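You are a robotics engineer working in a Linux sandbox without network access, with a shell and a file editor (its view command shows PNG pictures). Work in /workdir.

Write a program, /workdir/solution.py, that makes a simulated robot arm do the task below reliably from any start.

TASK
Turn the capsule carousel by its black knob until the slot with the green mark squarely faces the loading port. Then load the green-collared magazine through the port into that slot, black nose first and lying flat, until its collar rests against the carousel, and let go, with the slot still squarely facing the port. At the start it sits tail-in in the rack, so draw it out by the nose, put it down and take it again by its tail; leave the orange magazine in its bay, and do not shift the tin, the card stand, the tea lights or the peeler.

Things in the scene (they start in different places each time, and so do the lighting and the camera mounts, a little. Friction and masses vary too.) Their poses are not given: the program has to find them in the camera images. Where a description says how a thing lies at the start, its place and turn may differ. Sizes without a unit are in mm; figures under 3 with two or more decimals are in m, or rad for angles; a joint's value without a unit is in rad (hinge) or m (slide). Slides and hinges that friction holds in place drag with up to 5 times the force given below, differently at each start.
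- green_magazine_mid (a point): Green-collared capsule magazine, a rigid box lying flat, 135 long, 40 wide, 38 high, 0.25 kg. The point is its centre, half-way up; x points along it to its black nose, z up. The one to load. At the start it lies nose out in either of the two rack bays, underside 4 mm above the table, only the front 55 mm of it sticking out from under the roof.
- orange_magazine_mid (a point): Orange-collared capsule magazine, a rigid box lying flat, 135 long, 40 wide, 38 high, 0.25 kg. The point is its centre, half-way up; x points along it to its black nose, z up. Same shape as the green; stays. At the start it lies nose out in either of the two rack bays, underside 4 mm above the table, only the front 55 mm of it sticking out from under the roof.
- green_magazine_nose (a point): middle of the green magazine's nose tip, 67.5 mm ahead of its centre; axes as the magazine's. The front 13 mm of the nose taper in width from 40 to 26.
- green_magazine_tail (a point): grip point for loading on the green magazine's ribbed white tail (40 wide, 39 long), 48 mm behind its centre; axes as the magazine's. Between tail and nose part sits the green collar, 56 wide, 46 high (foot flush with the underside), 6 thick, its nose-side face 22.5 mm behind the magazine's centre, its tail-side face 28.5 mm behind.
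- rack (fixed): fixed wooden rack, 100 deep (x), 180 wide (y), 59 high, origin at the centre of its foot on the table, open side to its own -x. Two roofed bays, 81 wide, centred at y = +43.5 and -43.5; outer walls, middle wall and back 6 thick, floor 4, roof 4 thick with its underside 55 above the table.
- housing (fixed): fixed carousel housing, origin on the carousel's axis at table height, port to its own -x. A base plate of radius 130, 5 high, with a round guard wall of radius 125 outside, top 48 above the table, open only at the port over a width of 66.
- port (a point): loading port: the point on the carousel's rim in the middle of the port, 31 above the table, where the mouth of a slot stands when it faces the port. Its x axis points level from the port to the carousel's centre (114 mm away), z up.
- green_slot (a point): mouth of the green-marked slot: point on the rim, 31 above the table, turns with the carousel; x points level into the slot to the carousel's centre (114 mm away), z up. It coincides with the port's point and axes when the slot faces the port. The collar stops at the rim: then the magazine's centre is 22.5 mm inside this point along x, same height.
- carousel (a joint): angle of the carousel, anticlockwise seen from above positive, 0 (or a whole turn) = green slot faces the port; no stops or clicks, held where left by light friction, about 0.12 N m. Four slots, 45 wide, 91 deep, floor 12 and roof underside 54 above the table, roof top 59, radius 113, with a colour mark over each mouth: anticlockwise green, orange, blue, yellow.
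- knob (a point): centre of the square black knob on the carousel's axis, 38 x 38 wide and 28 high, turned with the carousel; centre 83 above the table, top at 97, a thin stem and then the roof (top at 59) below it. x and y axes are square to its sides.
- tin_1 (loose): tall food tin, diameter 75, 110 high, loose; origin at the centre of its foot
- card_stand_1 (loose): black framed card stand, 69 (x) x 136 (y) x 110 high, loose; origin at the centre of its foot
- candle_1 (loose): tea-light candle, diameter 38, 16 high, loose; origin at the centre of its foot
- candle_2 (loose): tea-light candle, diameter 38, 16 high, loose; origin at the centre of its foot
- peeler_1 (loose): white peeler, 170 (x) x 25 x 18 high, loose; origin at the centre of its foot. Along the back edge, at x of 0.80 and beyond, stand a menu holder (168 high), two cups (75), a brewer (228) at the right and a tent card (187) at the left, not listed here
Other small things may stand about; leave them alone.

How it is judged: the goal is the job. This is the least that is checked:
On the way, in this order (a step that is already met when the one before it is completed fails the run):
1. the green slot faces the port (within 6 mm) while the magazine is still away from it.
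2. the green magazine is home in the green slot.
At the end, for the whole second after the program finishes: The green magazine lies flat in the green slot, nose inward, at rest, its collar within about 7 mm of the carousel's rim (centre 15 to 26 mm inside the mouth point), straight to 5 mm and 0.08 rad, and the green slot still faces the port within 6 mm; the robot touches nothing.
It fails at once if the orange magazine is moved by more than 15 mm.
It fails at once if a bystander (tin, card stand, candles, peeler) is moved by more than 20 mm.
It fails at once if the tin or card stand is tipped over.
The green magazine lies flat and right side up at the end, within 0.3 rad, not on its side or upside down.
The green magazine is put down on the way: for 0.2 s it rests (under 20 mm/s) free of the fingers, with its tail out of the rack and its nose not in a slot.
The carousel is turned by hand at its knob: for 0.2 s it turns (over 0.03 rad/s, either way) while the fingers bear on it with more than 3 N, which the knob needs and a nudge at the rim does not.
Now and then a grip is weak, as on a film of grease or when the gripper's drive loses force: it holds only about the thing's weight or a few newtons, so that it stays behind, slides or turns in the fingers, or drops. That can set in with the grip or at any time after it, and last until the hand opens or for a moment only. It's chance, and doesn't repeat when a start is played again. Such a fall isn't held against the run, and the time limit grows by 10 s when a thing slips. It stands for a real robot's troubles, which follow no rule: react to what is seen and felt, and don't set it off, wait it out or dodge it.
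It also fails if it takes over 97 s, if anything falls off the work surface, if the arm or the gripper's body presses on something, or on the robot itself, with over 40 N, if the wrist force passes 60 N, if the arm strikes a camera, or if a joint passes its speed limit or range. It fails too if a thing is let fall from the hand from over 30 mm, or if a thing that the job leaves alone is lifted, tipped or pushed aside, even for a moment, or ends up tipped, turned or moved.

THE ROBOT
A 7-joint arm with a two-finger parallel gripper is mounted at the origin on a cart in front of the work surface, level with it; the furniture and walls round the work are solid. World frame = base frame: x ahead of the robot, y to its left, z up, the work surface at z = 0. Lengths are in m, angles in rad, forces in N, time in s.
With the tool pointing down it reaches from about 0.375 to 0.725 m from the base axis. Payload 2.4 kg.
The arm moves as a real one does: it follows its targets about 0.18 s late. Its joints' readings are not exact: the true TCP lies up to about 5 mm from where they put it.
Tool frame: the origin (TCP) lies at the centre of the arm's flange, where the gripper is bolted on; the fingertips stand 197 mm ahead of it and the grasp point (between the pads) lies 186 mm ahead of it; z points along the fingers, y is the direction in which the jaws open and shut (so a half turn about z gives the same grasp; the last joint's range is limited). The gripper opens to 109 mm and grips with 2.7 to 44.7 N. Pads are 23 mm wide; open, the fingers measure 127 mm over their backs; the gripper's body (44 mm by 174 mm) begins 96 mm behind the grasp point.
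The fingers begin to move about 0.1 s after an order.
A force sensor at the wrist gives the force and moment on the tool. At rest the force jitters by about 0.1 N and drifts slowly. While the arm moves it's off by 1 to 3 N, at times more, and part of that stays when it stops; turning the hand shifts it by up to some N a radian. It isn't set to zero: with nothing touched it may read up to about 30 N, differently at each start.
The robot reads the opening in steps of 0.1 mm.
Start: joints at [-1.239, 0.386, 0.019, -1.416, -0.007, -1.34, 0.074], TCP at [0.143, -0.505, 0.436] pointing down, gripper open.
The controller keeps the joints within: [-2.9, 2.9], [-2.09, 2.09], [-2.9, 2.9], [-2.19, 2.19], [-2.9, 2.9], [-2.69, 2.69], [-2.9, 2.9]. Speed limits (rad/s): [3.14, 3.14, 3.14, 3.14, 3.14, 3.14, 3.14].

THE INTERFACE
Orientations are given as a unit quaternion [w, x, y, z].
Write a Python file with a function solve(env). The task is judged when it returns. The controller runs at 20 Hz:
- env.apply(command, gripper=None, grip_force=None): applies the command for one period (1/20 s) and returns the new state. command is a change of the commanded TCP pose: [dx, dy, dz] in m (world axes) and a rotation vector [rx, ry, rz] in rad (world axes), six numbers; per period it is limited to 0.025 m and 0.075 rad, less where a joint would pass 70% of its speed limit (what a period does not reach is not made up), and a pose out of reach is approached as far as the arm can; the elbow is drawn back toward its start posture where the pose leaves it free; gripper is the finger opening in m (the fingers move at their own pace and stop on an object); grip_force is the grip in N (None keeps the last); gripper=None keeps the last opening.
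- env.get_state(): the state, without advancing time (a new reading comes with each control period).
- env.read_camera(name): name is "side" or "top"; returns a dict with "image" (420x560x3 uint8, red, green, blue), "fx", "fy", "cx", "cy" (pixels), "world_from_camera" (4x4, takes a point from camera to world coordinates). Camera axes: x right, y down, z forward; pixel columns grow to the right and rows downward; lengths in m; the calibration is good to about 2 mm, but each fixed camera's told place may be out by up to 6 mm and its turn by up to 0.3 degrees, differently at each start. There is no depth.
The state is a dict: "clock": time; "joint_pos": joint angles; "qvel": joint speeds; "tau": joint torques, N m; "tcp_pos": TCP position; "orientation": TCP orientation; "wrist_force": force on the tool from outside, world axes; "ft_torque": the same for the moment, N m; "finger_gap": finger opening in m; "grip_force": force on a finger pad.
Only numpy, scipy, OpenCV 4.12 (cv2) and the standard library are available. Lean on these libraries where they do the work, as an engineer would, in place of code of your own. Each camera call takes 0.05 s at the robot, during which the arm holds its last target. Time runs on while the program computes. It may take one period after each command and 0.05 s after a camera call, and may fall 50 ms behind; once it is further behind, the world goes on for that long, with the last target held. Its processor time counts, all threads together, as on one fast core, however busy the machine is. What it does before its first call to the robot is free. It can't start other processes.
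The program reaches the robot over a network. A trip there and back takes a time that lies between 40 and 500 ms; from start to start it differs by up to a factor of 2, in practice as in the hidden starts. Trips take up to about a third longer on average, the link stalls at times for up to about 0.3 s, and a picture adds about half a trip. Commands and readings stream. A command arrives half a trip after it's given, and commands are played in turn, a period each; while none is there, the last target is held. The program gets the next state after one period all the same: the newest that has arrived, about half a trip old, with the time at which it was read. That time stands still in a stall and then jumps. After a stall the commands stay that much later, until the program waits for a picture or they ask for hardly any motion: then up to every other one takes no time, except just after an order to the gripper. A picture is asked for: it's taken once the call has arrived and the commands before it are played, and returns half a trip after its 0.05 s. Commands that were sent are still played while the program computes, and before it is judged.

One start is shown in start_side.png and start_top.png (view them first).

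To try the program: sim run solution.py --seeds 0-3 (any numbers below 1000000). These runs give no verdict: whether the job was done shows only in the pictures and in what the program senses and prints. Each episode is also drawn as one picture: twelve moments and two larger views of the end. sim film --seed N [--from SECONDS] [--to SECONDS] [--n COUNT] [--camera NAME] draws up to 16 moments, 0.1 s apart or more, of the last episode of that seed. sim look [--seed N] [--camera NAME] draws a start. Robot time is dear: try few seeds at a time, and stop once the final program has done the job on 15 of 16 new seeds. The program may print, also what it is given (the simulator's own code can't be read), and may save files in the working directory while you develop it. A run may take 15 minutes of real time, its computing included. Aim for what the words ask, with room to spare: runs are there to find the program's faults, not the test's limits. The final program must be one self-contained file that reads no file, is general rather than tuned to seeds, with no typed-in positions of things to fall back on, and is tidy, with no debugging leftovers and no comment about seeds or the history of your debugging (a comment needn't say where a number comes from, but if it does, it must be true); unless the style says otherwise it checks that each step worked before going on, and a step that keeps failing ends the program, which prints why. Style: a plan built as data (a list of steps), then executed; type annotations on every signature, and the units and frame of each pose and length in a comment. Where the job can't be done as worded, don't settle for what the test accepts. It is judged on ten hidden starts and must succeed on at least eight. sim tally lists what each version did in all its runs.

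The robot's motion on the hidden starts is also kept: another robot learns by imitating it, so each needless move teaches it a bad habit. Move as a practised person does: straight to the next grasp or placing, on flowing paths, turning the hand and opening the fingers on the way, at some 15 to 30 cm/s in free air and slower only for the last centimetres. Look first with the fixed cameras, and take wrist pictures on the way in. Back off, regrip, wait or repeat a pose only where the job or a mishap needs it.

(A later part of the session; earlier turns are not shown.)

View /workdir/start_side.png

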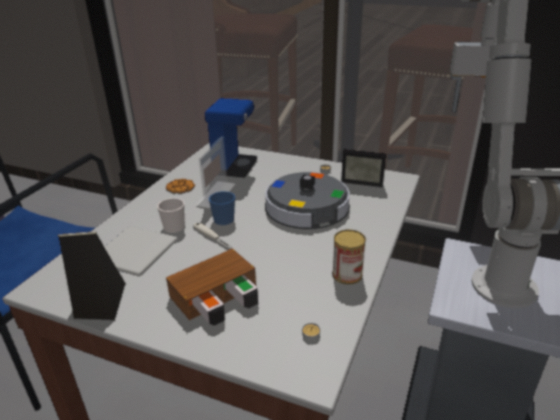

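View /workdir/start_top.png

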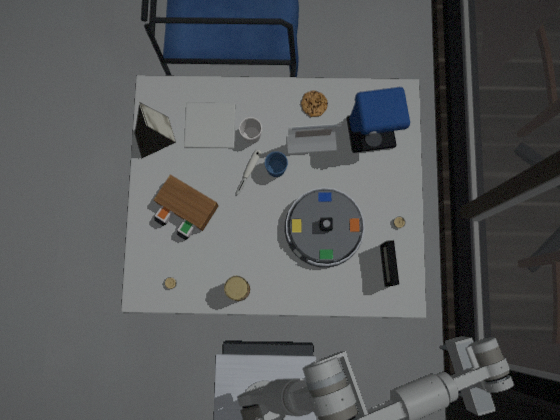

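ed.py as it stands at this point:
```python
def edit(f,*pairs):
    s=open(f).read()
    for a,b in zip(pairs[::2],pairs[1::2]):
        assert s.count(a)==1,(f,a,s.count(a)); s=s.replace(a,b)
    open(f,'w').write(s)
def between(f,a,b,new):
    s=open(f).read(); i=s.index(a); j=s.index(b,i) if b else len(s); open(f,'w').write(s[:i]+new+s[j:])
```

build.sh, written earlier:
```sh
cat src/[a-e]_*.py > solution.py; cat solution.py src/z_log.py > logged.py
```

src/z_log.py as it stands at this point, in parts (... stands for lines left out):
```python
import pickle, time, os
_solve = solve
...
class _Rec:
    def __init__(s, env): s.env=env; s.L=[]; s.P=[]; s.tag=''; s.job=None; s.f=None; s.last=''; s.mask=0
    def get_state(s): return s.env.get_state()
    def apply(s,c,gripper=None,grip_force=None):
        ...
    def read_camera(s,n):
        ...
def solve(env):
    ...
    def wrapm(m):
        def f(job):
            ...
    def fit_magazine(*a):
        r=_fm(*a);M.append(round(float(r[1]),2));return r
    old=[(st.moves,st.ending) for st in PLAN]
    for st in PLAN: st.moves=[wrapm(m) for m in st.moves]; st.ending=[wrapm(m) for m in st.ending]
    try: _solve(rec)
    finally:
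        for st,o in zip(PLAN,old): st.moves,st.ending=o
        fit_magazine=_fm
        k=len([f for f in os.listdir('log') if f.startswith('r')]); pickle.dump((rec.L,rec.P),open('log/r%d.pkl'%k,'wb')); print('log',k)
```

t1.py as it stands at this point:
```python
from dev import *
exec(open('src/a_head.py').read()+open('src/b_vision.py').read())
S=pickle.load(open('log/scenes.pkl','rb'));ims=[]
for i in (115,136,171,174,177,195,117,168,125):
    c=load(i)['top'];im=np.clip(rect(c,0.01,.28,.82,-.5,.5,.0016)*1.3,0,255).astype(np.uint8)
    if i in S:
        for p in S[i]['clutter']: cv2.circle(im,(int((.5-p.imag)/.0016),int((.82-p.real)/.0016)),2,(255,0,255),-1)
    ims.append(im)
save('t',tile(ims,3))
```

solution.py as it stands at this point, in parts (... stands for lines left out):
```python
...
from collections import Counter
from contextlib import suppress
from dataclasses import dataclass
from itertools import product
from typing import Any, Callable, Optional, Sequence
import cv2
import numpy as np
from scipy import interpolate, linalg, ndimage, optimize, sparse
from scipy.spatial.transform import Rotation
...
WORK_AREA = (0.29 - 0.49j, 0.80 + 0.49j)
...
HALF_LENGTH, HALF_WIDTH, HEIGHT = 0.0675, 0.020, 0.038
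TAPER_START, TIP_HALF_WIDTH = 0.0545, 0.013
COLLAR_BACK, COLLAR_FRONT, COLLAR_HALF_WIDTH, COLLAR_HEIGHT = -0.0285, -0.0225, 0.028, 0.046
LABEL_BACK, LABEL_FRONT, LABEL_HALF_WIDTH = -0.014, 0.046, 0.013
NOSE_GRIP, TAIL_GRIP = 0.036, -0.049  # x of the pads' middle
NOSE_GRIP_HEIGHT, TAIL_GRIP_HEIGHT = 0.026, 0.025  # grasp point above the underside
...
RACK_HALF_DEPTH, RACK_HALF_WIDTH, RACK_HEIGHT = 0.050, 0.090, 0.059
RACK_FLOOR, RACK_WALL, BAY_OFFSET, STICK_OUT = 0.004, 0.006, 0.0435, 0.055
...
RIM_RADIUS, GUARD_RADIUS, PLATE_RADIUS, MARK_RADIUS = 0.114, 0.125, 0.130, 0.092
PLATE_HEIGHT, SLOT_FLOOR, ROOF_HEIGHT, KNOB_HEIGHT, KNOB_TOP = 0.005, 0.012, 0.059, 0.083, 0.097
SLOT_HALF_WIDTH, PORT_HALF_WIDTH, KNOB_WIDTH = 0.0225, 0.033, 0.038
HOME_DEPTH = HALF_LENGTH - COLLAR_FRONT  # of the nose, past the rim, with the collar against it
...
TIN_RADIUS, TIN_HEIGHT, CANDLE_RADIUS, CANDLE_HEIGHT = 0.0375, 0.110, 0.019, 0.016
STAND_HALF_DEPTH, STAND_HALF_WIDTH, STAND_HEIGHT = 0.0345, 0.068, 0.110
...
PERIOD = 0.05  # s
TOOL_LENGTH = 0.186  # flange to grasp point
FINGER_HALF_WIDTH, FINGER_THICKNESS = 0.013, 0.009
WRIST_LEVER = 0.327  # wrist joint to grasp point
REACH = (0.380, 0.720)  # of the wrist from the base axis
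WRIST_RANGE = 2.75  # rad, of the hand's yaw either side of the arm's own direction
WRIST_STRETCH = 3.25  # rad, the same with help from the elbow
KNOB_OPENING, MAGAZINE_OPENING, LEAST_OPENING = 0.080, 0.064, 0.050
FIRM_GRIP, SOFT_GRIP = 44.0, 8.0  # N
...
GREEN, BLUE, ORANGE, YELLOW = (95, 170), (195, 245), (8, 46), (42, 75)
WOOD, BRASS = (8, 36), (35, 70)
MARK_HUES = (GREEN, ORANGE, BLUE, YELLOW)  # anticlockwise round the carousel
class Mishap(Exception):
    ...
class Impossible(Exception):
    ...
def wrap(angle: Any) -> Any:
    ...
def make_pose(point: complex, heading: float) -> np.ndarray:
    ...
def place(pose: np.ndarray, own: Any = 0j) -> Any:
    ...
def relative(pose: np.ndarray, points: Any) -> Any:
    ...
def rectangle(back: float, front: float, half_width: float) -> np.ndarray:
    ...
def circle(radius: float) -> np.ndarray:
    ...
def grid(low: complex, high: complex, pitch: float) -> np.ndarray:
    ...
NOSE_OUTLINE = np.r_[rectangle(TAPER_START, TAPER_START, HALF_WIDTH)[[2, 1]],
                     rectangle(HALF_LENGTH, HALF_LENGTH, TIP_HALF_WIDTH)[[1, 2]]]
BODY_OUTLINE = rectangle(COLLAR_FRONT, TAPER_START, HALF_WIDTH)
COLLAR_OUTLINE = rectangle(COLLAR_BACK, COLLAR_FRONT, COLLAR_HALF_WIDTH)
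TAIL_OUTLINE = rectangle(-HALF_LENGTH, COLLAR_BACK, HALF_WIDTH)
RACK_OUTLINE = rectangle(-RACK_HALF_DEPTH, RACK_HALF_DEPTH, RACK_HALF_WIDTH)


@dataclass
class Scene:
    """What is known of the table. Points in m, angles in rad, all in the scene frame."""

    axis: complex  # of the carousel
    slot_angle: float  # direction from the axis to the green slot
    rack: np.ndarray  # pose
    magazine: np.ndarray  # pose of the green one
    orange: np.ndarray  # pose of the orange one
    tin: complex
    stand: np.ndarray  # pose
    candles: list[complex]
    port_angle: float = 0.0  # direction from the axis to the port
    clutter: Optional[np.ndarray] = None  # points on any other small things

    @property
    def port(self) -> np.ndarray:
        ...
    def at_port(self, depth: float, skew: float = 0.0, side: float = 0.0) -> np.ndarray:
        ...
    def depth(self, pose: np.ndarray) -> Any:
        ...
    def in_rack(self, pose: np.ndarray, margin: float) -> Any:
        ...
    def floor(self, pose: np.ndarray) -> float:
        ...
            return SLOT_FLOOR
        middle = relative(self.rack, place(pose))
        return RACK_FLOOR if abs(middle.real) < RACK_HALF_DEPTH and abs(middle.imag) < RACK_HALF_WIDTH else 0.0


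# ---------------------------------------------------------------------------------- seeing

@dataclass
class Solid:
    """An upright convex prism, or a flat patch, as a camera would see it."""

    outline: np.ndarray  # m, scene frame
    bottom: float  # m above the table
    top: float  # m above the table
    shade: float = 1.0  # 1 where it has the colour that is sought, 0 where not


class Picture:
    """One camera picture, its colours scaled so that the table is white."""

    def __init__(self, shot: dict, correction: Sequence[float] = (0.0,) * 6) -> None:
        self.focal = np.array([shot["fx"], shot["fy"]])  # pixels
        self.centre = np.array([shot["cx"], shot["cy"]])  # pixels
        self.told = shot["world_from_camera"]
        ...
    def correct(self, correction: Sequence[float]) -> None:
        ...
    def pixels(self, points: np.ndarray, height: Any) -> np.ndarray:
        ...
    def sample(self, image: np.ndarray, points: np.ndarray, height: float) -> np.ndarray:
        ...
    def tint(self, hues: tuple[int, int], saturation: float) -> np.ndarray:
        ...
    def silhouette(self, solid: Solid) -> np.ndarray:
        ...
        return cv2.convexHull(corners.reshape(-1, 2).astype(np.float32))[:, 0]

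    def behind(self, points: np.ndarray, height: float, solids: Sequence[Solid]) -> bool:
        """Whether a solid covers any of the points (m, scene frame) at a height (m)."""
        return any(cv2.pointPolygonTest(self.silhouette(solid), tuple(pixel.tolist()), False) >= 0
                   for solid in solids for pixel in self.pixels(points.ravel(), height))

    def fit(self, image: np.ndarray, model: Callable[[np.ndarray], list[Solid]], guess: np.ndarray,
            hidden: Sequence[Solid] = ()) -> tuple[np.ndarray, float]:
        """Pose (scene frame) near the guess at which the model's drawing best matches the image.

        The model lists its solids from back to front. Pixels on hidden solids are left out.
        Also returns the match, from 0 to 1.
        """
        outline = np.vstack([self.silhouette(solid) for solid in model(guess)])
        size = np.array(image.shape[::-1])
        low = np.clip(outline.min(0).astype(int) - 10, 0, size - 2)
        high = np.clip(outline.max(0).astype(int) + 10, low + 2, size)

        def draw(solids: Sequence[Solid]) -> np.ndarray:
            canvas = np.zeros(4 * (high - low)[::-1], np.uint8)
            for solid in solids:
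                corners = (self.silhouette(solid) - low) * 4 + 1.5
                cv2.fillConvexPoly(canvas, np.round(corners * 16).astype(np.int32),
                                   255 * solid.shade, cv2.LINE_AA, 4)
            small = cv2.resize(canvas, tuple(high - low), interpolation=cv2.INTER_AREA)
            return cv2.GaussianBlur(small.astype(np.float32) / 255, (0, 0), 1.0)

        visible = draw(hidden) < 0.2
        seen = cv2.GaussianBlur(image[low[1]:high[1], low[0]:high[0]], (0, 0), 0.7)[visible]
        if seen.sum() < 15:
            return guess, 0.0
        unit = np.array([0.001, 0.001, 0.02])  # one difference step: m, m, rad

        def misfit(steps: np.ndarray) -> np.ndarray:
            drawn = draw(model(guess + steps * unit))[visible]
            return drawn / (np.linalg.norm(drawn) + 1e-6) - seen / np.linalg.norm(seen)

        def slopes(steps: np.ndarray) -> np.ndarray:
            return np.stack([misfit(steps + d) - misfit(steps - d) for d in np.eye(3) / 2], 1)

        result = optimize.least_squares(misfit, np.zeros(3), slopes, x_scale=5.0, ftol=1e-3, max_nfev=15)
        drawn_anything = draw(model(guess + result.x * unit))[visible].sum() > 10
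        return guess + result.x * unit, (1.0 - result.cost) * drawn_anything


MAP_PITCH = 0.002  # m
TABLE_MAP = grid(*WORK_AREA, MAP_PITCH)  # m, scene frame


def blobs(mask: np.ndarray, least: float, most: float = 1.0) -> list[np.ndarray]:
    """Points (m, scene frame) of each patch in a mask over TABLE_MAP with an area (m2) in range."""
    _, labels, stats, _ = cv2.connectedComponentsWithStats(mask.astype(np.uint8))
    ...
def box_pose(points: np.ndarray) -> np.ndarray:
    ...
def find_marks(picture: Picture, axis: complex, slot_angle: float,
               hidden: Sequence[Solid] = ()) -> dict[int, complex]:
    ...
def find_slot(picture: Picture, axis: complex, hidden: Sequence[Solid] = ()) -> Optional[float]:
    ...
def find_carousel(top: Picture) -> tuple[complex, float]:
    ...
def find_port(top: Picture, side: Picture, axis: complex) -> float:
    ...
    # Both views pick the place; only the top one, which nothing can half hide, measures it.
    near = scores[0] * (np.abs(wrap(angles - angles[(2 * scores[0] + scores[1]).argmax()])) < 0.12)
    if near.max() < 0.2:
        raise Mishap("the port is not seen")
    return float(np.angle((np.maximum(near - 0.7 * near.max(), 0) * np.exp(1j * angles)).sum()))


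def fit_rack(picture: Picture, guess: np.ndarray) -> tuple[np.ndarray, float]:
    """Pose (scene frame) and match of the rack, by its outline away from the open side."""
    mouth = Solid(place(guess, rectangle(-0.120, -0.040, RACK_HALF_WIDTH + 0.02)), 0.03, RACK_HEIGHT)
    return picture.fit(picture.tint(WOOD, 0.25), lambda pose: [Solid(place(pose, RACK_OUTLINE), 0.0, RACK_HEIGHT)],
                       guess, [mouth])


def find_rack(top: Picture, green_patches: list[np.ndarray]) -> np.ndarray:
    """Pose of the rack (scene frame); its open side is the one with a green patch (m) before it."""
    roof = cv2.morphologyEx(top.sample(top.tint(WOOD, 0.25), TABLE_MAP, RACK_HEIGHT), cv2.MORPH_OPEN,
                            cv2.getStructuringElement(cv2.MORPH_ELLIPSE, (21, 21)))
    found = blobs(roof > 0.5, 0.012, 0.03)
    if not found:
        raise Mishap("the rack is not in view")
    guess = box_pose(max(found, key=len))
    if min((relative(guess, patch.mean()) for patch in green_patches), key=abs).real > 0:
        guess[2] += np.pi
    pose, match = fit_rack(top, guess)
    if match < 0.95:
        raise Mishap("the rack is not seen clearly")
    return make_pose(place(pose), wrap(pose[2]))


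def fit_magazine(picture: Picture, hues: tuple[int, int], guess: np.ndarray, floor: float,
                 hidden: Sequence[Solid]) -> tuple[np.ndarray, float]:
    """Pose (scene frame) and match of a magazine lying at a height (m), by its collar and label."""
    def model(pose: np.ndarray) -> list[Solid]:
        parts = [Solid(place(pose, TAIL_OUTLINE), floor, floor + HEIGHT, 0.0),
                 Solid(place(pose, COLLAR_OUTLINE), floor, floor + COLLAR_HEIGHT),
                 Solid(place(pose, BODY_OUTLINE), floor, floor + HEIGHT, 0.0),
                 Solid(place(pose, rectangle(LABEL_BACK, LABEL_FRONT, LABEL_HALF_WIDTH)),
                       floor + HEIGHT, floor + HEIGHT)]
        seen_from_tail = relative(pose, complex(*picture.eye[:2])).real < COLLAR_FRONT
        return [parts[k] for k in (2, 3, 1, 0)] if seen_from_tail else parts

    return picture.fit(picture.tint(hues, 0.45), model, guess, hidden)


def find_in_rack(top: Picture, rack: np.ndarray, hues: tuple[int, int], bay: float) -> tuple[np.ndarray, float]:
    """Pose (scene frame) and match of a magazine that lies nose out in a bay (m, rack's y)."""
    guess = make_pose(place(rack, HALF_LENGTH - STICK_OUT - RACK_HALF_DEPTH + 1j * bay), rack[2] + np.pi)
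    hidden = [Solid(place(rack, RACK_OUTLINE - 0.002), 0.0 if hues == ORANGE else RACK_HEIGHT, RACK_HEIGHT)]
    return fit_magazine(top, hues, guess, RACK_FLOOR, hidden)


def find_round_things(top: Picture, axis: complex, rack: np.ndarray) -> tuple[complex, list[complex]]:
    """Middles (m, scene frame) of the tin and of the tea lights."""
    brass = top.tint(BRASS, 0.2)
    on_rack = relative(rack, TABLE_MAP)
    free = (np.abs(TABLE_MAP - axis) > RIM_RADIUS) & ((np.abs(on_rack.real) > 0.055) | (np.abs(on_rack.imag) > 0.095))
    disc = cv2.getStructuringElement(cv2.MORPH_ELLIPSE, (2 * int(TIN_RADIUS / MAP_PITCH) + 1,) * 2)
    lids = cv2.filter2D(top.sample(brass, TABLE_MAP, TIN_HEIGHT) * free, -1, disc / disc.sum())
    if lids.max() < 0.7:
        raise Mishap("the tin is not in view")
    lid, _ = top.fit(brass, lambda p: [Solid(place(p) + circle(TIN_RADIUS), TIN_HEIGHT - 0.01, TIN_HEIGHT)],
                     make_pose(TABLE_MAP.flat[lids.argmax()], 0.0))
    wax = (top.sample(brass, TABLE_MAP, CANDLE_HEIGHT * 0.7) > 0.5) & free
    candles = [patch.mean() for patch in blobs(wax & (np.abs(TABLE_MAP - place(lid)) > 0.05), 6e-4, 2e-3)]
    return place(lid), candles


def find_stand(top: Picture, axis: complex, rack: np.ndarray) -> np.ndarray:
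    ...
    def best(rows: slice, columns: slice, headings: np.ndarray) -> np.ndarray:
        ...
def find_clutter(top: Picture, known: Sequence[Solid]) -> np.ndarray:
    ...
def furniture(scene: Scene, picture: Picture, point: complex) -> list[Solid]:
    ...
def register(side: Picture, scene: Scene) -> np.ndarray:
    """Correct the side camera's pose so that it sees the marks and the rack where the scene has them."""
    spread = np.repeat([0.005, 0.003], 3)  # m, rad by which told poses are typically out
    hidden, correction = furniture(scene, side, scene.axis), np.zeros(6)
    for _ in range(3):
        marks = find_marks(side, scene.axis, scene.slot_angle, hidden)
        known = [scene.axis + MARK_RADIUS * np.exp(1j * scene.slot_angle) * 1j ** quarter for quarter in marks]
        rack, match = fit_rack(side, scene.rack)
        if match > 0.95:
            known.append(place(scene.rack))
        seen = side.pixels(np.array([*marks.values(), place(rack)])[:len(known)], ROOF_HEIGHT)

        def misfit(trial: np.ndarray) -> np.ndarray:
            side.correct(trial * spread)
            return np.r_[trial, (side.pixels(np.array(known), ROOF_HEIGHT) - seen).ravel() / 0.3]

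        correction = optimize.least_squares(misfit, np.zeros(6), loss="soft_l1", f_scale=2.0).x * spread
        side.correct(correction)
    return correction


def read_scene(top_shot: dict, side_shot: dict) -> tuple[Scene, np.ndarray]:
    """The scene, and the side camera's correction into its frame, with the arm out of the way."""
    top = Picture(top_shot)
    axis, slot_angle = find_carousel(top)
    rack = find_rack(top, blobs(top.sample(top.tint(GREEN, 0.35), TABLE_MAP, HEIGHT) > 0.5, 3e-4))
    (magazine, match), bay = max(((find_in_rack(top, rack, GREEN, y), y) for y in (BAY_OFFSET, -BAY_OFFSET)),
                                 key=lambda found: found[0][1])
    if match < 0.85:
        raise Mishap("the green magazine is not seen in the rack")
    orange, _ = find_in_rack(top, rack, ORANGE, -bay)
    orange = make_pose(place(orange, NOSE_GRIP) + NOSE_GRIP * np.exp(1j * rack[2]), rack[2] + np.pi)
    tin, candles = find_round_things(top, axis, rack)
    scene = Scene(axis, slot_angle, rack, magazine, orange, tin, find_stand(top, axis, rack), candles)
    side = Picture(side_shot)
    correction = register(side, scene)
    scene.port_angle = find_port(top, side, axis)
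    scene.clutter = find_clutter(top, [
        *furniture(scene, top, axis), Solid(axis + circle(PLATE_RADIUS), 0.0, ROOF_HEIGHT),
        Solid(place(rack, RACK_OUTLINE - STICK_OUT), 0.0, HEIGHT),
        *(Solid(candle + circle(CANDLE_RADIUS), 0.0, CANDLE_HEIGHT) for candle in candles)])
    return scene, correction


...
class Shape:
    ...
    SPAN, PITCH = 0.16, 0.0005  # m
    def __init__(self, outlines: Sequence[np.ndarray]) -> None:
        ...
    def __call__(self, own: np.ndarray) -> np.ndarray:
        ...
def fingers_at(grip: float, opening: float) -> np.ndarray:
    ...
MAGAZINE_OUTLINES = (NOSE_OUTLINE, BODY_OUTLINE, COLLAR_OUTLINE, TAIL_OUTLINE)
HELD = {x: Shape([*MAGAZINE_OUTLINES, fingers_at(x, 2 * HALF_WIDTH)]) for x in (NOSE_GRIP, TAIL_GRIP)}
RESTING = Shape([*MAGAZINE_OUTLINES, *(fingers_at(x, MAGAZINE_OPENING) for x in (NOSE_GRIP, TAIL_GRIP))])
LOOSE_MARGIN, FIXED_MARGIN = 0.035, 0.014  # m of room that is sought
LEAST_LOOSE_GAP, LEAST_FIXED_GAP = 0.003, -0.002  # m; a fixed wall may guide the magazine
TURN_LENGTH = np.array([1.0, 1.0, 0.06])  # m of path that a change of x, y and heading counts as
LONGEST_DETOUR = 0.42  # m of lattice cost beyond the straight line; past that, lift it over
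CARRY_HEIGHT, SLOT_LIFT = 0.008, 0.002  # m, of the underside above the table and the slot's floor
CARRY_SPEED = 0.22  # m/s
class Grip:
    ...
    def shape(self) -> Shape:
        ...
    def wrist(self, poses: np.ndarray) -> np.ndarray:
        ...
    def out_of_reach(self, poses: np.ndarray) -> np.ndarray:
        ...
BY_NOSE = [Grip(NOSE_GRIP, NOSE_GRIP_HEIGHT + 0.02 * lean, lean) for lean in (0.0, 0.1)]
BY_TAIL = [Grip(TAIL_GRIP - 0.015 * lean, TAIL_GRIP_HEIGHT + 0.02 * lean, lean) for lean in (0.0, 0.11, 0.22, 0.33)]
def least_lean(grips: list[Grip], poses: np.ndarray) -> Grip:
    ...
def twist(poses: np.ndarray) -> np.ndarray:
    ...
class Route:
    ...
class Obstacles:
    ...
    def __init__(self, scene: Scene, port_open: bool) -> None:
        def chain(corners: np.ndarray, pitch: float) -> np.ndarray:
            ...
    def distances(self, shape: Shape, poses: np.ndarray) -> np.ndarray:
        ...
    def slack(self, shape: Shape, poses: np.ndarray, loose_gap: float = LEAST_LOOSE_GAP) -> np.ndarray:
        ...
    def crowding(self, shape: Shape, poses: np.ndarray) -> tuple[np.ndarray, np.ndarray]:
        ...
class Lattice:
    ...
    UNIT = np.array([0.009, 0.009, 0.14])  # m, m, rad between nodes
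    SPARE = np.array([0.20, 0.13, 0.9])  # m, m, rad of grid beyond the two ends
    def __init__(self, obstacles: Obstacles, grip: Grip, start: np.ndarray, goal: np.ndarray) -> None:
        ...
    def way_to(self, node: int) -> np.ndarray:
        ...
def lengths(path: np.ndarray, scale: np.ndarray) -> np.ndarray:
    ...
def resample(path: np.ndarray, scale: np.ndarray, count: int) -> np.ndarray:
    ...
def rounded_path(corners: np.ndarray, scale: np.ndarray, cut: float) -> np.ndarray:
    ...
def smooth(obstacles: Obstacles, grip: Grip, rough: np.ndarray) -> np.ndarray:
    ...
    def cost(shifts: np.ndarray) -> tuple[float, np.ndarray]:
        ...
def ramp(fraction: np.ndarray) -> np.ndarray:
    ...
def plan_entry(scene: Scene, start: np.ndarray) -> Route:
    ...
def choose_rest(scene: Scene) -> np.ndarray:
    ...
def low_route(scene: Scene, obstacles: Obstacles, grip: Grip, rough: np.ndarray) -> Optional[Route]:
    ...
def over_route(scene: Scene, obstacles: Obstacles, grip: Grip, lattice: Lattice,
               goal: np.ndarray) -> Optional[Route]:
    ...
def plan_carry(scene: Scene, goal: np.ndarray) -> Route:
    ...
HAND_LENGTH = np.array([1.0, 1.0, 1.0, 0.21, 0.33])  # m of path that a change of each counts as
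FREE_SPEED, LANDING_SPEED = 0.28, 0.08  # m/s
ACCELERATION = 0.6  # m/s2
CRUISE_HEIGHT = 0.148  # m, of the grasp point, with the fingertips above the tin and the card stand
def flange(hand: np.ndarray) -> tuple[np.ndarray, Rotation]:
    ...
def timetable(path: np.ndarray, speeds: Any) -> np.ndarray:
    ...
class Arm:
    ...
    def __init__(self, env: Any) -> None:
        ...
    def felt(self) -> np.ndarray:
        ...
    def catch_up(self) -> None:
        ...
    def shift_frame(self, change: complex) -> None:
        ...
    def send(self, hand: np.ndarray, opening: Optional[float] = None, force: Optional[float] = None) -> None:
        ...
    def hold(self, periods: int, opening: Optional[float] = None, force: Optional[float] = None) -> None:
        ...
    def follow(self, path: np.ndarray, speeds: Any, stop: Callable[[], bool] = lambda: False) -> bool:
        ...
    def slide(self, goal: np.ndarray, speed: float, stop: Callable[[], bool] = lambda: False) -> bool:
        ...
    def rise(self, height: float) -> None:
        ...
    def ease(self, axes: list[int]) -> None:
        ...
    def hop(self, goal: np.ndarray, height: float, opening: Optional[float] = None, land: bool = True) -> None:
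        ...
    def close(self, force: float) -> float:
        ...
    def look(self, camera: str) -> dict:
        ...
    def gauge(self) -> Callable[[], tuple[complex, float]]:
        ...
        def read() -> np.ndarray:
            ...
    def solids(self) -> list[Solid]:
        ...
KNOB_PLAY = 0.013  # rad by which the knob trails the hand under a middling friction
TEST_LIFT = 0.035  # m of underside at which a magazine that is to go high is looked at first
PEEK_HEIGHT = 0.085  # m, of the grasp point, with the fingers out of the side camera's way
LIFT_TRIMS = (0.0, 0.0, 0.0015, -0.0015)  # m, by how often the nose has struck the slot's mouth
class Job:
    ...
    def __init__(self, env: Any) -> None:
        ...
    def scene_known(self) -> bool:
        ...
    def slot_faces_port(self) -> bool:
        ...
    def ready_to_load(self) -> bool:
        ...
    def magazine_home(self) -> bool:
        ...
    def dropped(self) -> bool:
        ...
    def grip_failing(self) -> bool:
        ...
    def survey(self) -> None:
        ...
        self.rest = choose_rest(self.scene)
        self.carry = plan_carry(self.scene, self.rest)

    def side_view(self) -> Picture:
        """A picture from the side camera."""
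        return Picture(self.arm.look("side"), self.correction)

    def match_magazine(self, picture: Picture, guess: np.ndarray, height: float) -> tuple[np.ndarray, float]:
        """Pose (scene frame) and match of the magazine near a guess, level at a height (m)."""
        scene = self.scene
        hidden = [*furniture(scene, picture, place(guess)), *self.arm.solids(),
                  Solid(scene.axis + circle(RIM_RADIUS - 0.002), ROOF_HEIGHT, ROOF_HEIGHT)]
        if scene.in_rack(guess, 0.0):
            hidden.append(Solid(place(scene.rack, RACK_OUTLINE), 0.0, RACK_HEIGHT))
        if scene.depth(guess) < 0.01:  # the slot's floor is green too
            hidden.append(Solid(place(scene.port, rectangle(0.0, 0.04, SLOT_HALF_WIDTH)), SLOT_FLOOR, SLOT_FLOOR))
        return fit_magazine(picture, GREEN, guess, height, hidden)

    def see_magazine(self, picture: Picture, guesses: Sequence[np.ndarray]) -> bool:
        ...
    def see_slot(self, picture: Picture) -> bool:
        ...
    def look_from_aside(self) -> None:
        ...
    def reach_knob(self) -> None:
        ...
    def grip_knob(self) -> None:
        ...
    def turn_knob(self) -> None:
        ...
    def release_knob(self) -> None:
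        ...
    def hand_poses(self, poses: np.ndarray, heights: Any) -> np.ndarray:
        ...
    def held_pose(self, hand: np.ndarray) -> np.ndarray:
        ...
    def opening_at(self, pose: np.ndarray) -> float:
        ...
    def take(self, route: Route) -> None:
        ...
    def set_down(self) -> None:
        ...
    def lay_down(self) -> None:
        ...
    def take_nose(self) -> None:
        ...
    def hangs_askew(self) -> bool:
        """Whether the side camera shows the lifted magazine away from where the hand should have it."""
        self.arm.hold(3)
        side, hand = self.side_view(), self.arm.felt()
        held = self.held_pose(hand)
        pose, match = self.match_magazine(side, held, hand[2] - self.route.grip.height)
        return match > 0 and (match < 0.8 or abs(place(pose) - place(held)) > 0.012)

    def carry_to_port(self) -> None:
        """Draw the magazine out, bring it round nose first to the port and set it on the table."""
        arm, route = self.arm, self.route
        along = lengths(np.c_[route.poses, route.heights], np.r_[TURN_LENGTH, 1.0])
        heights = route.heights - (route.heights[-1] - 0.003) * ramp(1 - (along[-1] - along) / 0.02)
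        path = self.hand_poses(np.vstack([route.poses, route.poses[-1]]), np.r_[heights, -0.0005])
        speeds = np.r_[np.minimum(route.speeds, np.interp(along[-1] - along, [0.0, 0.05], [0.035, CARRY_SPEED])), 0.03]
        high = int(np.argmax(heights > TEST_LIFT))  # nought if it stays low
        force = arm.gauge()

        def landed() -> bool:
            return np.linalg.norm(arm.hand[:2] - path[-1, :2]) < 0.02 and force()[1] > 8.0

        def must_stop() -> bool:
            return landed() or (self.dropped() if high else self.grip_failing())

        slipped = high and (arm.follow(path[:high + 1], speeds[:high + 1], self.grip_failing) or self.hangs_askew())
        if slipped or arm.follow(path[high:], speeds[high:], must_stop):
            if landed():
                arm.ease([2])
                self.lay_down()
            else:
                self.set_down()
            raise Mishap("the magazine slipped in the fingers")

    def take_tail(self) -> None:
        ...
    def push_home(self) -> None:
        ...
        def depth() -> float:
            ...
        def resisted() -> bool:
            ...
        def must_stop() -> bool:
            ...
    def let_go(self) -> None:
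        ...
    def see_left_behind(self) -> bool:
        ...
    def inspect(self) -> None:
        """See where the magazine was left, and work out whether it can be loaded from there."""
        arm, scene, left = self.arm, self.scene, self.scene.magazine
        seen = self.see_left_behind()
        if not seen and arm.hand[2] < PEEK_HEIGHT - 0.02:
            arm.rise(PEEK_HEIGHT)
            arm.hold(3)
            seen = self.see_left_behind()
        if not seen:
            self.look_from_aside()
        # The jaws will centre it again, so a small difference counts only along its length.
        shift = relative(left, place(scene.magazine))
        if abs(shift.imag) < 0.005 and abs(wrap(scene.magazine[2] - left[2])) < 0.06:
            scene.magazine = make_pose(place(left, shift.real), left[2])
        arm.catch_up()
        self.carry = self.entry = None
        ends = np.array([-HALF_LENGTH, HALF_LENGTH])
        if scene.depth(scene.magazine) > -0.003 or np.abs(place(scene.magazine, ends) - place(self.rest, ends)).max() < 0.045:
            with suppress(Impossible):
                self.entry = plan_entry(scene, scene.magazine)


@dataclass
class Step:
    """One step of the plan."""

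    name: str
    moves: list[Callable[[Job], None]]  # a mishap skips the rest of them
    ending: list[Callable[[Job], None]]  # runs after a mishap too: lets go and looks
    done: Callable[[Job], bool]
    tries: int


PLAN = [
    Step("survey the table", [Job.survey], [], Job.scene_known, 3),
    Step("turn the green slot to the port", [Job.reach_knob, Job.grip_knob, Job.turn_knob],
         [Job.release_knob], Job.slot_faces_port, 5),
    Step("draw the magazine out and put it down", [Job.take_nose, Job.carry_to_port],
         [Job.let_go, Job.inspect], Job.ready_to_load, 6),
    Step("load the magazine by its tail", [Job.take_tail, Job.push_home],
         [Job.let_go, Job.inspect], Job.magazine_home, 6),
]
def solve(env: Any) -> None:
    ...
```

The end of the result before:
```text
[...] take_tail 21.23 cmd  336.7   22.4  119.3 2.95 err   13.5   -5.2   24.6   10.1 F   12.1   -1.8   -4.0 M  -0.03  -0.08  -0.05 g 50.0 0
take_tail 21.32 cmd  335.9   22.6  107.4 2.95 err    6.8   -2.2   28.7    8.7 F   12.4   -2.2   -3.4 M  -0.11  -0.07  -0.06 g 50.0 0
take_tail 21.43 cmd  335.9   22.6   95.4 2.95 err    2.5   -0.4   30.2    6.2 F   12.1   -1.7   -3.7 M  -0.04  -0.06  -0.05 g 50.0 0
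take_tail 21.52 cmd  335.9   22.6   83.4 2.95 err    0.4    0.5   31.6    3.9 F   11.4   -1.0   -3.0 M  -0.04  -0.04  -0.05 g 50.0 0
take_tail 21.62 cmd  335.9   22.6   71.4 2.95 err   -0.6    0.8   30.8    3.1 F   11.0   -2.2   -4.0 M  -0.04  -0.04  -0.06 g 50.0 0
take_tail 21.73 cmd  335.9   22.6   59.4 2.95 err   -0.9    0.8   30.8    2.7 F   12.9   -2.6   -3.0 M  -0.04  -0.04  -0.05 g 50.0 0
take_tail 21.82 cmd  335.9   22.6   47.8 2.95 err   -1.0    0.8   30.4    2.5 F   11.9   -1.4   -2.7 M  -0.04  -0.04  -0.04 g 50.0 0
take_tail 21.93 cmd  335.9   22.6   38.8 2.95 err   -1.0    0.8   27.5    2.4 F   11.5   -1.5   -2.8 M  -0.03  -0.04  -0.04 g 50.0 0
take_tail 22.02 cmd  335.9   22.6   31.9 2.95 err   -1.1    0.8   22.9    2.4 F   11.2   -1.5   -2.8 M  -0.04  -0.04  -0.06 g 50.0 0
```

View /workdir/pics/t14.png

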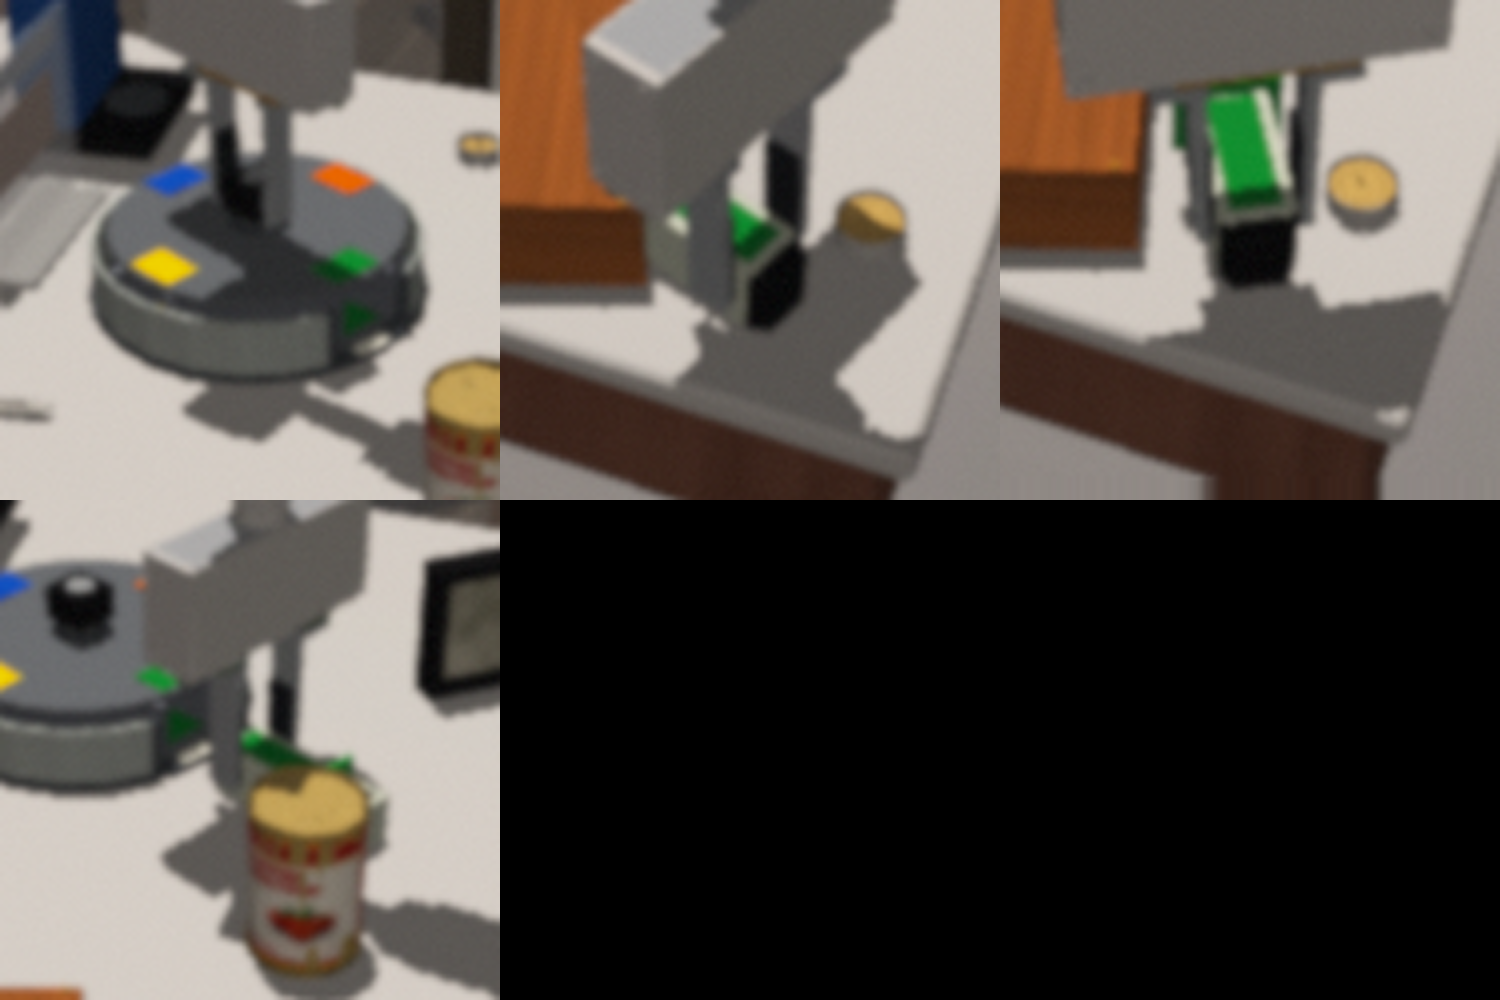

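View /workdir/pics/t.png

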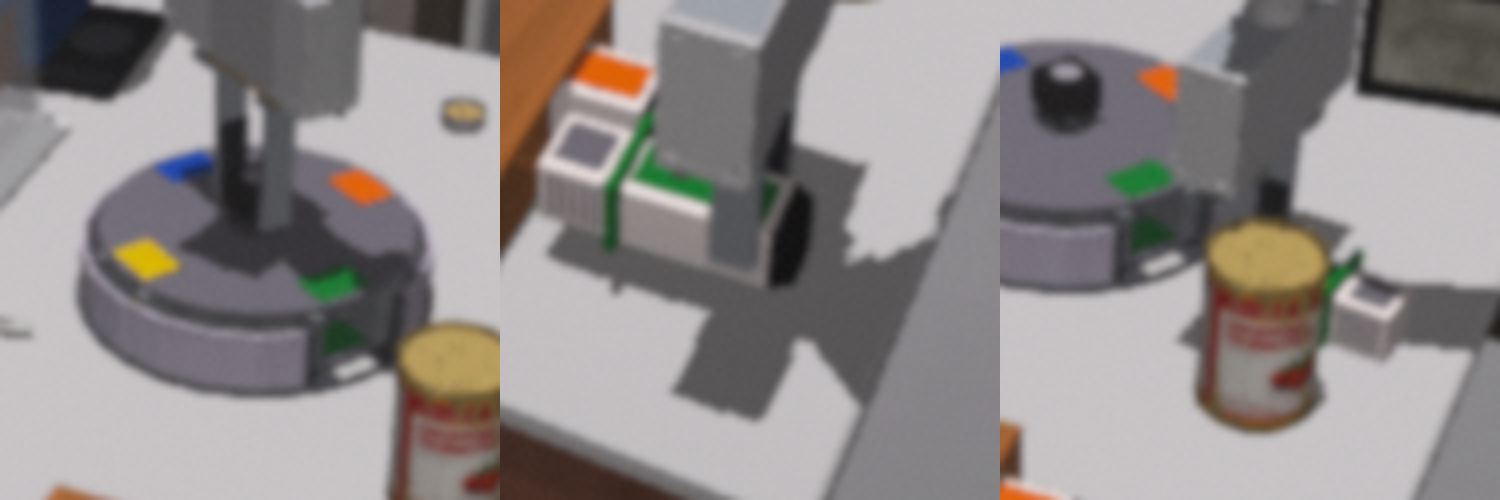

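```bash
cd /workdir && export OMP_NUM_THREADS=1; cat > tins.py <<'E'
import pickle,sys,types
exec(open('solution.py').read())
_ls=optimize.least_squares; R=[]
def ls(*a,**k):
    r=_ls(*a,**k); R.append(r); return r
optimize.least_squares=ls
np.set_printoptions(precision=1,suppress=True)
for k in range(6,17):
    L,P=pickle.load(open('log/r%d.pkl'%k,'rb'))
    for t,n,r,h,s,sc,co in P:
        if t not in('inspect',) or n!='side': continue
        j=Job.__new__(Job); j.scene=Scene(**sc); j.arm=Arm.__new__(Arm); j.arm.hand=h; j.arm.state=s
        g=j.scene.magazine; p=Picture(r,co); R.clear()
        pose,m=j.match_magazine(p,g,j.scene.floor(g))[:2]
        if not R: print(k,'hidden');continue
        J=R[-1].jac; C=np.linalg.inv(J.T@J+1e-9*np.eye(3))*0.02
        c,s_=np.cos(g[2]),np.sin(g[2])
        sp=lambda v:np.sqrt(np.array(v)@C@np.array(v))
        d=relative(g,place(pose))
        print(k,'depth %4.0f m %.2f d %5.1f %5.1f %5.1f | along %.1f tail %.1f nose %.1f  fixed-along %.1f'%(j.scene.depth(g)*1e3,m,d.real*1e3,d.imag*1e3,np.degrees(wrap(pose[2]-g[2])),sp([c,s_,0]),sp([-s_,c,-1]),sp([-s_,c,.72]),np.sqrt(.02)/np.linalg.norm(J@[c,s_,0])))
E
python tins.py
```

```text
8 depth  -32 m 0.95 d   0.8  -1.1   0.4 | along 3.2 tail 2.2 nose 2.7  fixed-along 3.2
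8 depth   90 m 0.99 d   2.2   2.2   2.5 | along 3.4 tail 2.6 nose 8.1  fixed-along 2.9
9 depth  -32 m 0.98 d   2.0  -1.6  -0.1 | along 3.1 tail 2.6 nose 3.2  fixed-along 2.8
9 depth   91 m 0.99 d  -0.4   3.8   3.3 | along 3.0 tail 2.7 nose 8.0  fixed-along 2.6
10 depth  -32 m 0.97 d  -1.0  -2.2   0.6 | along 2.1 tail 3.3 nose 4.0  fixed-along 1.9
10 depth   90 m 0.94 d   1.7  -1.1  -0.9 | along 2.6 tail 2.8 nose 7.9  fixed-along 1.7
11 depth  -32 m 0.96 d  -3.2   0.2  -1.2 | along 2.9 tail 4.6 nose 3.2  fixed-along 2.8
11 depth   91 m 0.99 d   0.6   0.7   2.1 | along 2.8 tail 2.7 nose 7.8  fixed-along 1.8
12 hidden
12 depth  -56 m 0.22 d  -5.2  17.7  11.8 | along 2.6 tail 1.8 nose 3.0  fixed-along 2.5
12 depth  -32 m 0.98 d   2.9  -1.3   2.2 | along 3.3 tail 2.8 nose 3.3  fixed-along 2.8
12 depth  -32 m 0.95 d  -6.2  -0.3   1.8 | along 2.8 tail 2.6 nose 3.0  fixed-along 2.6
12 depth  -32 m 0.96 d  -0.1  -0.0   1.3 | along 3.0 tail 2.7 nose 3.0  fixed-along 2.8
12 depth  -32 m 0.95 d  -7.2   0.0   1.9 | along 2.9 tail 2.6 nose 3.0  fixed-along 2.7
12 depth   91 m 0.99 d   1.1   1.2   0.8 | along 3.0 tail 2.7 nose 8.3  fixed-along 2.6
13 depth  -31 m 0.95 d  -1.6  14.7  -3.2 | along 2.3 tail 4.5 nose 7.2  fixed-along 0.9
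14 depth -502 m 1.00 d  -2.1  -0.0  -0.8 | along 1.4 tail 17.3 nose 4.1  fixed-along 1.3
14 depth  -32 m 0.99 d   0.2   1.3 -11.5 | along 1.8 tail 4.0 nose 3.2  fixed-along 1.7
15 depth  -32 m 0.95 d  -3.7  -2.2   2.4 | along 1.7 tail 2.7 nose 4.1  fixed-along 1.3
15 depth   89 m 0.99 d   2.0  -1.4  -0.4 | along 1.9 tail 2.8 nose 7.0  fixed-along 1.3
16 depth  -32 m 0.97 d  -0.8  -3.1   0.3 | along 1.9 tail 3.9 nose 3.6  fixed-along 1.8
16 depth  -32 m 0.98 d  -6.5   0.1  -0.4 | along 2.7 tail 6.1 nose 3.2  fixed-along 2.6
16 depth   91 m 0.99 d   0.2   1.1   1.6 | along 2.4 tail 2.9 nose 8.1  fixed-along 1.4
```

```bash
cd /workdir && export OMP_NUM_THREADS=1; python - <<'E'
from ed import *
between('src/b_vision.py','    def fit(self','        outline = np.vstack','''    def fit(self, image: np.ndarray, model: Callable[[np.ndarray], list[Solid]], guess: np.ndarray,
            hidden: Sequence[Solid] = (), guided: bool = False) -> Fit:
        """The pose near the guess (scene frame) at which the model's drawing best matches the image.

        The model lists its solids from back to front. Pixels on hidden solids are left out.
        A guided thing may have slid along its own x axis, but can hardly have moved otherwise.
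        """
''')
between('src/b_vision.py','        if seen.sum() < 15:','MAP_PITCH = ','''        if seen.sum() < 15:
            return Fit(guess, 0.0, 0.0)

        def moved(steps: np.ndarray) -> np.ndarray:
            """The guess after steps of 1 mm along and across its heading, and of 0.02 rad."""
            return make_pose(place(guess, 0.001 * complex(*steps[:2])), guess[2] + 0.02 * steps[2])

        def misfit(steps: np.ndarray) -> np.ndarray:
            drawn = draw(model(moved(steps)))[visible]
            return np.r_[drawn / (np.linalg.norm(drawn) + 1e-6) - seen / np.linalg.norm(seen),
                         guided * steps[1:] * [0.04, 0.1]]

        def slopes(steps: np.ndarray) -> np.ndarray:
            return np.stack([misfit(steps + d) - misfit(steps - d) for d in np.eye(3) / 2], 1)

        result = optimize.least_squares(misfit, np.zeros(3), slopes, x_scale=5.0, ftol=1e-3, max_nfev=15)
        drawn = draw(model(moved(result.x)))
        if drawn[visible].sum() < 10:
            return Fit(guess, 0.0, 0.0)
        return Fit(moved(result.x), 1.0 - result.cost, drawn[visible].sum() / drawn.sum())


''')
edit('src/b_vision.py','class Picture:','''@dataclass
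class Fit:
    """How a model was matched to a picture."""

    pose: np.ndarray  # scene frame
    match: float  # 0 to 1
    in_view: float  # share of the model's colour that nothing hides


class Picture:''',
'''def fit_rack(picture: Picture, guess: np.ndarray) -> tuple[np.ndarray, float]:
    """Pose (scene frame) and match of the rack, by its outline away from the open side."""''',
'''def fit_rack(picture: Picture, guess: np.ndarray) -> Fit:
    """The rack near a guessed pose (scene frame), by its outline away from the open side."""''',
'''    pose, match = fit_rack(top, guess)
    if match < 0.95:
        raise Mishap("the rack is not seen clearly")
    return make_pose(place(pose), wrap(pose[2]))''','''    rack = fit_rack(top, guess)
    if rack.match < 0.95:
        raise Mishap("the rack is not seen clearly")
    return make_pose(place(rack.pose), wrap(rack.pose[2]))''',
'''                 hidden: Sequence[Solid]) -> tuple[np.ndarray, float]:
    """Pose (scene frame) and match of a magazine lying at a height (m), by its collar and label."""''',
'''                 hidden: Sequence[Solid], guided: bool = False) -> Fit:
    """A magazine lying at a height (m) near a guessed pose (scene frame), by its collar and label."""''',
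'model, guess, hidden)\n\n\ndef find_in_rack','model, guess, hidden, guided)\n\n\ndef find_in_rack',
'''bay: float) -> tuple[np.ndarray, float]:
    """Pose (scene frame) and match of a magazine that lies''','''bay: float) -> Fit:
    """A magazine that lies''',
'''    lid, _ = top.fit(brass, lambda p: [Solid(place(p) + circle(TIN_RADIUS), TIN_HEIGHT - 0.01, TIN_HEIGHT)],
                     make_pose(TABLE_MAP.flat[lids.argmax()], 0.0))''',
'''    lid = top.fit(brass, lambda pose: [Solid(place(pose) + circle(TIN_RADIUS), TIN_HEIGHT - 0.01, TIN_HEIGHT)],
                  make_pose(TABLE_MAP.flat[lids.argmax()], 0.0)).pose''',
'''        rack, match = fit_rack(side, scene.rack)
        if match > 0.95:''','''        rack = fit_rack(side, scene.rack)
        if rack.match > 0.95:''','place(rack)])[:len(known)]','place(rack.pose)])[:len(known)]',
'''    (magazine, match), bay = max(((find_in_rack(top, rack, GREEN, y), y) for y in (BAY_OFFSET, -BAY_OFFSET)),
                                 key=lambda found: found[0][1])
    if match < 0.85:''','''    green, bay = max(((find_in_rack(top, rack, GREEN, y), y) for y in (BAY_OFFSET, -BAY_OFFSET)),
                     key=lambda found: found[0].match)
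    if green.match < 0.85:''',
"    orange, _ = find_in_rack(top, rack, ORANGE, -bay)\n","    orange = find_in_rack(top, rack, ORANGE, -bay).pose\n",
"rack, magazine, orange, tin, find_stand","rack, green.pose, orange, tin, find_stand")
edit('src/e_job.py','''height: float) -> tuple[np.ndarray, float]:
        """Pose (scene frame) and match of the magazine near a guess, level at a height (m)."""''',
'''height: float, guided: bool = False) -> Fit:
        """The magazine near a guessed pose (scene frame), level at a height (m)."""''',
"guess, height, hidden)","guess, height, hidden, guided)")
E
sh build.sh; cat > tins.py <<'E'
import pickle,sys,types
exec(open('solution.py').read())
for k in range(6,17):
    L,P=pickle.load(open('log/r%d.pkl'%k,'rb'))
    for t,n,r,h,s,sc,co in P:
        if t not in('inspect','carry_to_port') or n!='side': continue
        j=Job.__new__(Job); j.scene=Scene(**sc); j.arm=Arm.__new__(Arm); j.arm.hand=h; j.arm.state=s
        g=j.scene.magazine; p=Picture(r,co); o='%2d depth %4.0f'%(k,j.scene.depth(g)*1e3)
        if t!='inspect': continue
        for gd,e in ((False,0),(True,0),(True,.012),(True,-.012)):
            f=j.match_magazine(p,make_pose(place(g,e),g[2]),j.scene.floor(g),gd); d=relative(g,place(f.pose))
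            o+=' | m %.2f v %.2f d %5.1f %5.1f %5.1f'%(f.match,f.in_view,d.real*1e3,d.imag*1e3,np.degrees(wrap(f.pose[2]-g[2])))
        print(o)
E
python tins.py
```

```text
 8 depth  -32 | m 0.95 v 0.92 d   0.9  -1.1   0.4 | m 0.95 v 0.92 d   0.8  -1.0   0.1 | m 0.95 v 0.92 d   0.9  -1.0   0.2 | m 0.95 v 0.92 d   0.9  -1.0   0.1
 8 depth   90 | m 0.99 v 0.48 d   2.2   2.2   2.6 | m 0.98 v 0.49 d   2.3   0.8   0.1 | m 0.98 v 0.48 d   2.4   0.7   0.1 | m 0.98 v 0.49 d   2.2   0.8   0.1
 9 depth  -32 | m 0.98 v 0.89 d   2.1  -1.5   0.0 | m 0.98 v 0.90 d   2.0  -1.3   0.1 | m 0.98 v 0.90 d   1.9  -1.3   0.0 | m 0.98 v 0.90 d   1.9  -1.3   0.0
 9 depth   91 | m 0.99 v 0.51 d  -0.5   3.8   3.2 | m 0.98 v 0.51 d  -0.3   1.8   0.0 | m 0.98 v 0.51 d  -0.1   1.8   0.0 | m 0.98 v 0.51 d  -0.2   1.8   0.0
10 depth  -32 | m 0.97 v 0.55 d  -1.1  -2.3   0.4 | m 0.96 v 0.56 d  -1.3  -1.7   0.2 | m 0.96 v 0.56 d  -1.3  -1.6   0.1 | m 0.96 v 0.56 d  -1.3  -1.7   0.1
10 depth   90 | m 0.94 v 0.48 d   1.7  -0.6  -0.2 | m 0.94 v 0.48 d   1.7  -0.3   0.0 | m 0.94 v 0.48 d   1.7  -0.3  -0.0 | m 0.94 v 0.48 d   1.5  -0.3   0.1
11 depth  -32 | m 0.96 v 0.31 d  -3.6   0.3  -1.7 | m 0.96 v 0.32 d  -3.1   0.3  -0.2 | m 0.96 v 0.32 d  -2.6   0.1  -0.2 | m 0.96 v 0.31 d  -3.3   0.3  -0.2
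11 depth   91 | m 0.99 v 0.48 d   0.6   0.8   2.2 | m 0.99 v 0.48 d   0.4  -0.4   0.2 | m 0.99 v 0.48 d   0.4  -0.4   0.2 | m 0.99 v 0.48 d   0.4  -0.4   0.2
12 depth -230 | m 0.00 v 0.00 d  -0.0   0.0   0.0 | m 0.00 v 0.00 d  -0.0   0.0   0.0 | m 0.00 v 0.00 d  12.0   0.0   0.0 | m 0.00 v 0.00 d -12.0  -0.0   0.0
12 depth  -56 | m 0.22 v 0.69 d  -6.0  17.4  11.0 | m 0.08 v 0.92 d -10.9   5.4  -0.2 | m 0.02 v 0.89 d   9.8   1.7   0.1 | m 0.13 v 0.92 d -23.3   8.0  -0.6
12 depth  -32 | m 0.98 v 0.85 d   2.9  -1.3   2.1 | m 0.98 v 0.86 d   2.3  -1.3   0.4 | m 0.98 v 0.86 d   2.1  -1.3   0.4 | m 0.98 v 0.86 d   2.3  -1.4   0.4
12 depth  -32 | m 0.95 v 1.00 d  -6.2  -0.2   1.8 | m 0.95 v 1.00 d  -6.7  -0.4   0.4 | m 0.95 v 1.00 d  -6.7  -0.4   0.4 | m 0.95 v 1.00 d  -6.8  -0.4   0.4
12 depth  -32 | m 0.96 v 1.00 d  -0.4   0.1   1.3 | m 0.96 v 1.00 d  -0.5  -0.1   0.3 | m 0.96 v 1.00 d  -0.3  -0.1   0.3 | m 0.96 v 1.00 d  -0.5  -0.1   0.2
12 depth  -32 | m 0.95 v 1.00 d  -7.4   0.1   1.8 | m 0.95 v 1.00 d  -7.5  -0.2   0.4 | m 0.95 v 1.00 d  -7.5  -0.2   0.4 | m 0.95 v 1.00 d  -7.5  -0.2   0.4
12 depth   91 | m 0.99 v 0.49 d   1.3   1.5   1.3 | m 0.99 v 0.49 d   1.1   0.7  -0.0 | m 0.99 v 0.49 d   1.3   0.7  -0.0 | m 0.99 v 0.49 d   1.2   0.7  -0.0
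13 depth  -31 | m 0.95 v 0.09 d  -1.3  14.0  -4.6 | m 0.85 v 0.13 d  -2.9   5.7  -0.7 | m 0.85 v 0.13 d  -2.9   7.0  -0.5 | m 0.85 v 0.13 d  -3.0   6.0  -0.7
14 depth -502 | m 1.00 v 0.08 d  -2.1  -0.1  -0.6 | m 1.00 v 0.08 d  -2.1  -0.2  -0.0 | m 1.00 v 0.08 d  -2.1  -0.2  -0.0 | m 1.00 v 0.08 d  -2.1  -0.2  -0.0
14 depth  -32 | m 0.99 v 0.07 d   0.3   1.3 -11.4 | m 0.94 v 0.11 d  -1.0   1.2  -0.8 | m 0.94 v 0.11 d  -1.1   1.1  -1.0 | m 0.94 v 0.11 d  -1.2   1.2  -0.9
15 depth  -32 | m 0.95 v 0.63 d  -3.7  -2.3   2.5 | m 0.94 v 0.64 d  -4.6  -2.1   0.6 | m 0.94 v 0.64 d  -4.6  -2.1   0.5 | m 0.94 v 0.64 d  -4.6  -2.1   0.5
15 depth   89 | m 0.99 v 0.36 d   2.1  -1.4  -0.5 | m 0.99 v 0.36 d   1.8  -0.7   0.0 | m 0.99 v 0.36 d   1.8  -0.7   0.0 | m 0.99 v 0.36 d   1.8  -0.7   0.0
16 depth  -32 | m 0.97 v 0.35 d  -0.8  -3.1   0.2 | m 0.97 v 0.35 d  -0.9  -2.4   0.1 | m 0.97 v 0.35 d  -0.9  -2.4   0.1 | m 0.97 v 0.35 d  -0.8  -2.4   0.1
16 depth  -32 | m 0.98 v 0.72 d  -6.6   0.1  -0.1 | m 0.98 v 0.72 d  -6.7   0.1  -0.0 | m 0.98 v 0.72 d  -6.7   0.0  -0.0 | m 0.98 v 0.72 d  -6.6   0.1   0.0
16 depth   91 | m 0.99 v 0.46 d   0.3   1.1   1.6 | m 0.99 v 0.46 d   0.2   0.0   0.1 | m 0.99 v 0.46 d   0.2   0.0   0.1 | m 0.99 v 0.46 d   0.2   0.0   0.1
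```

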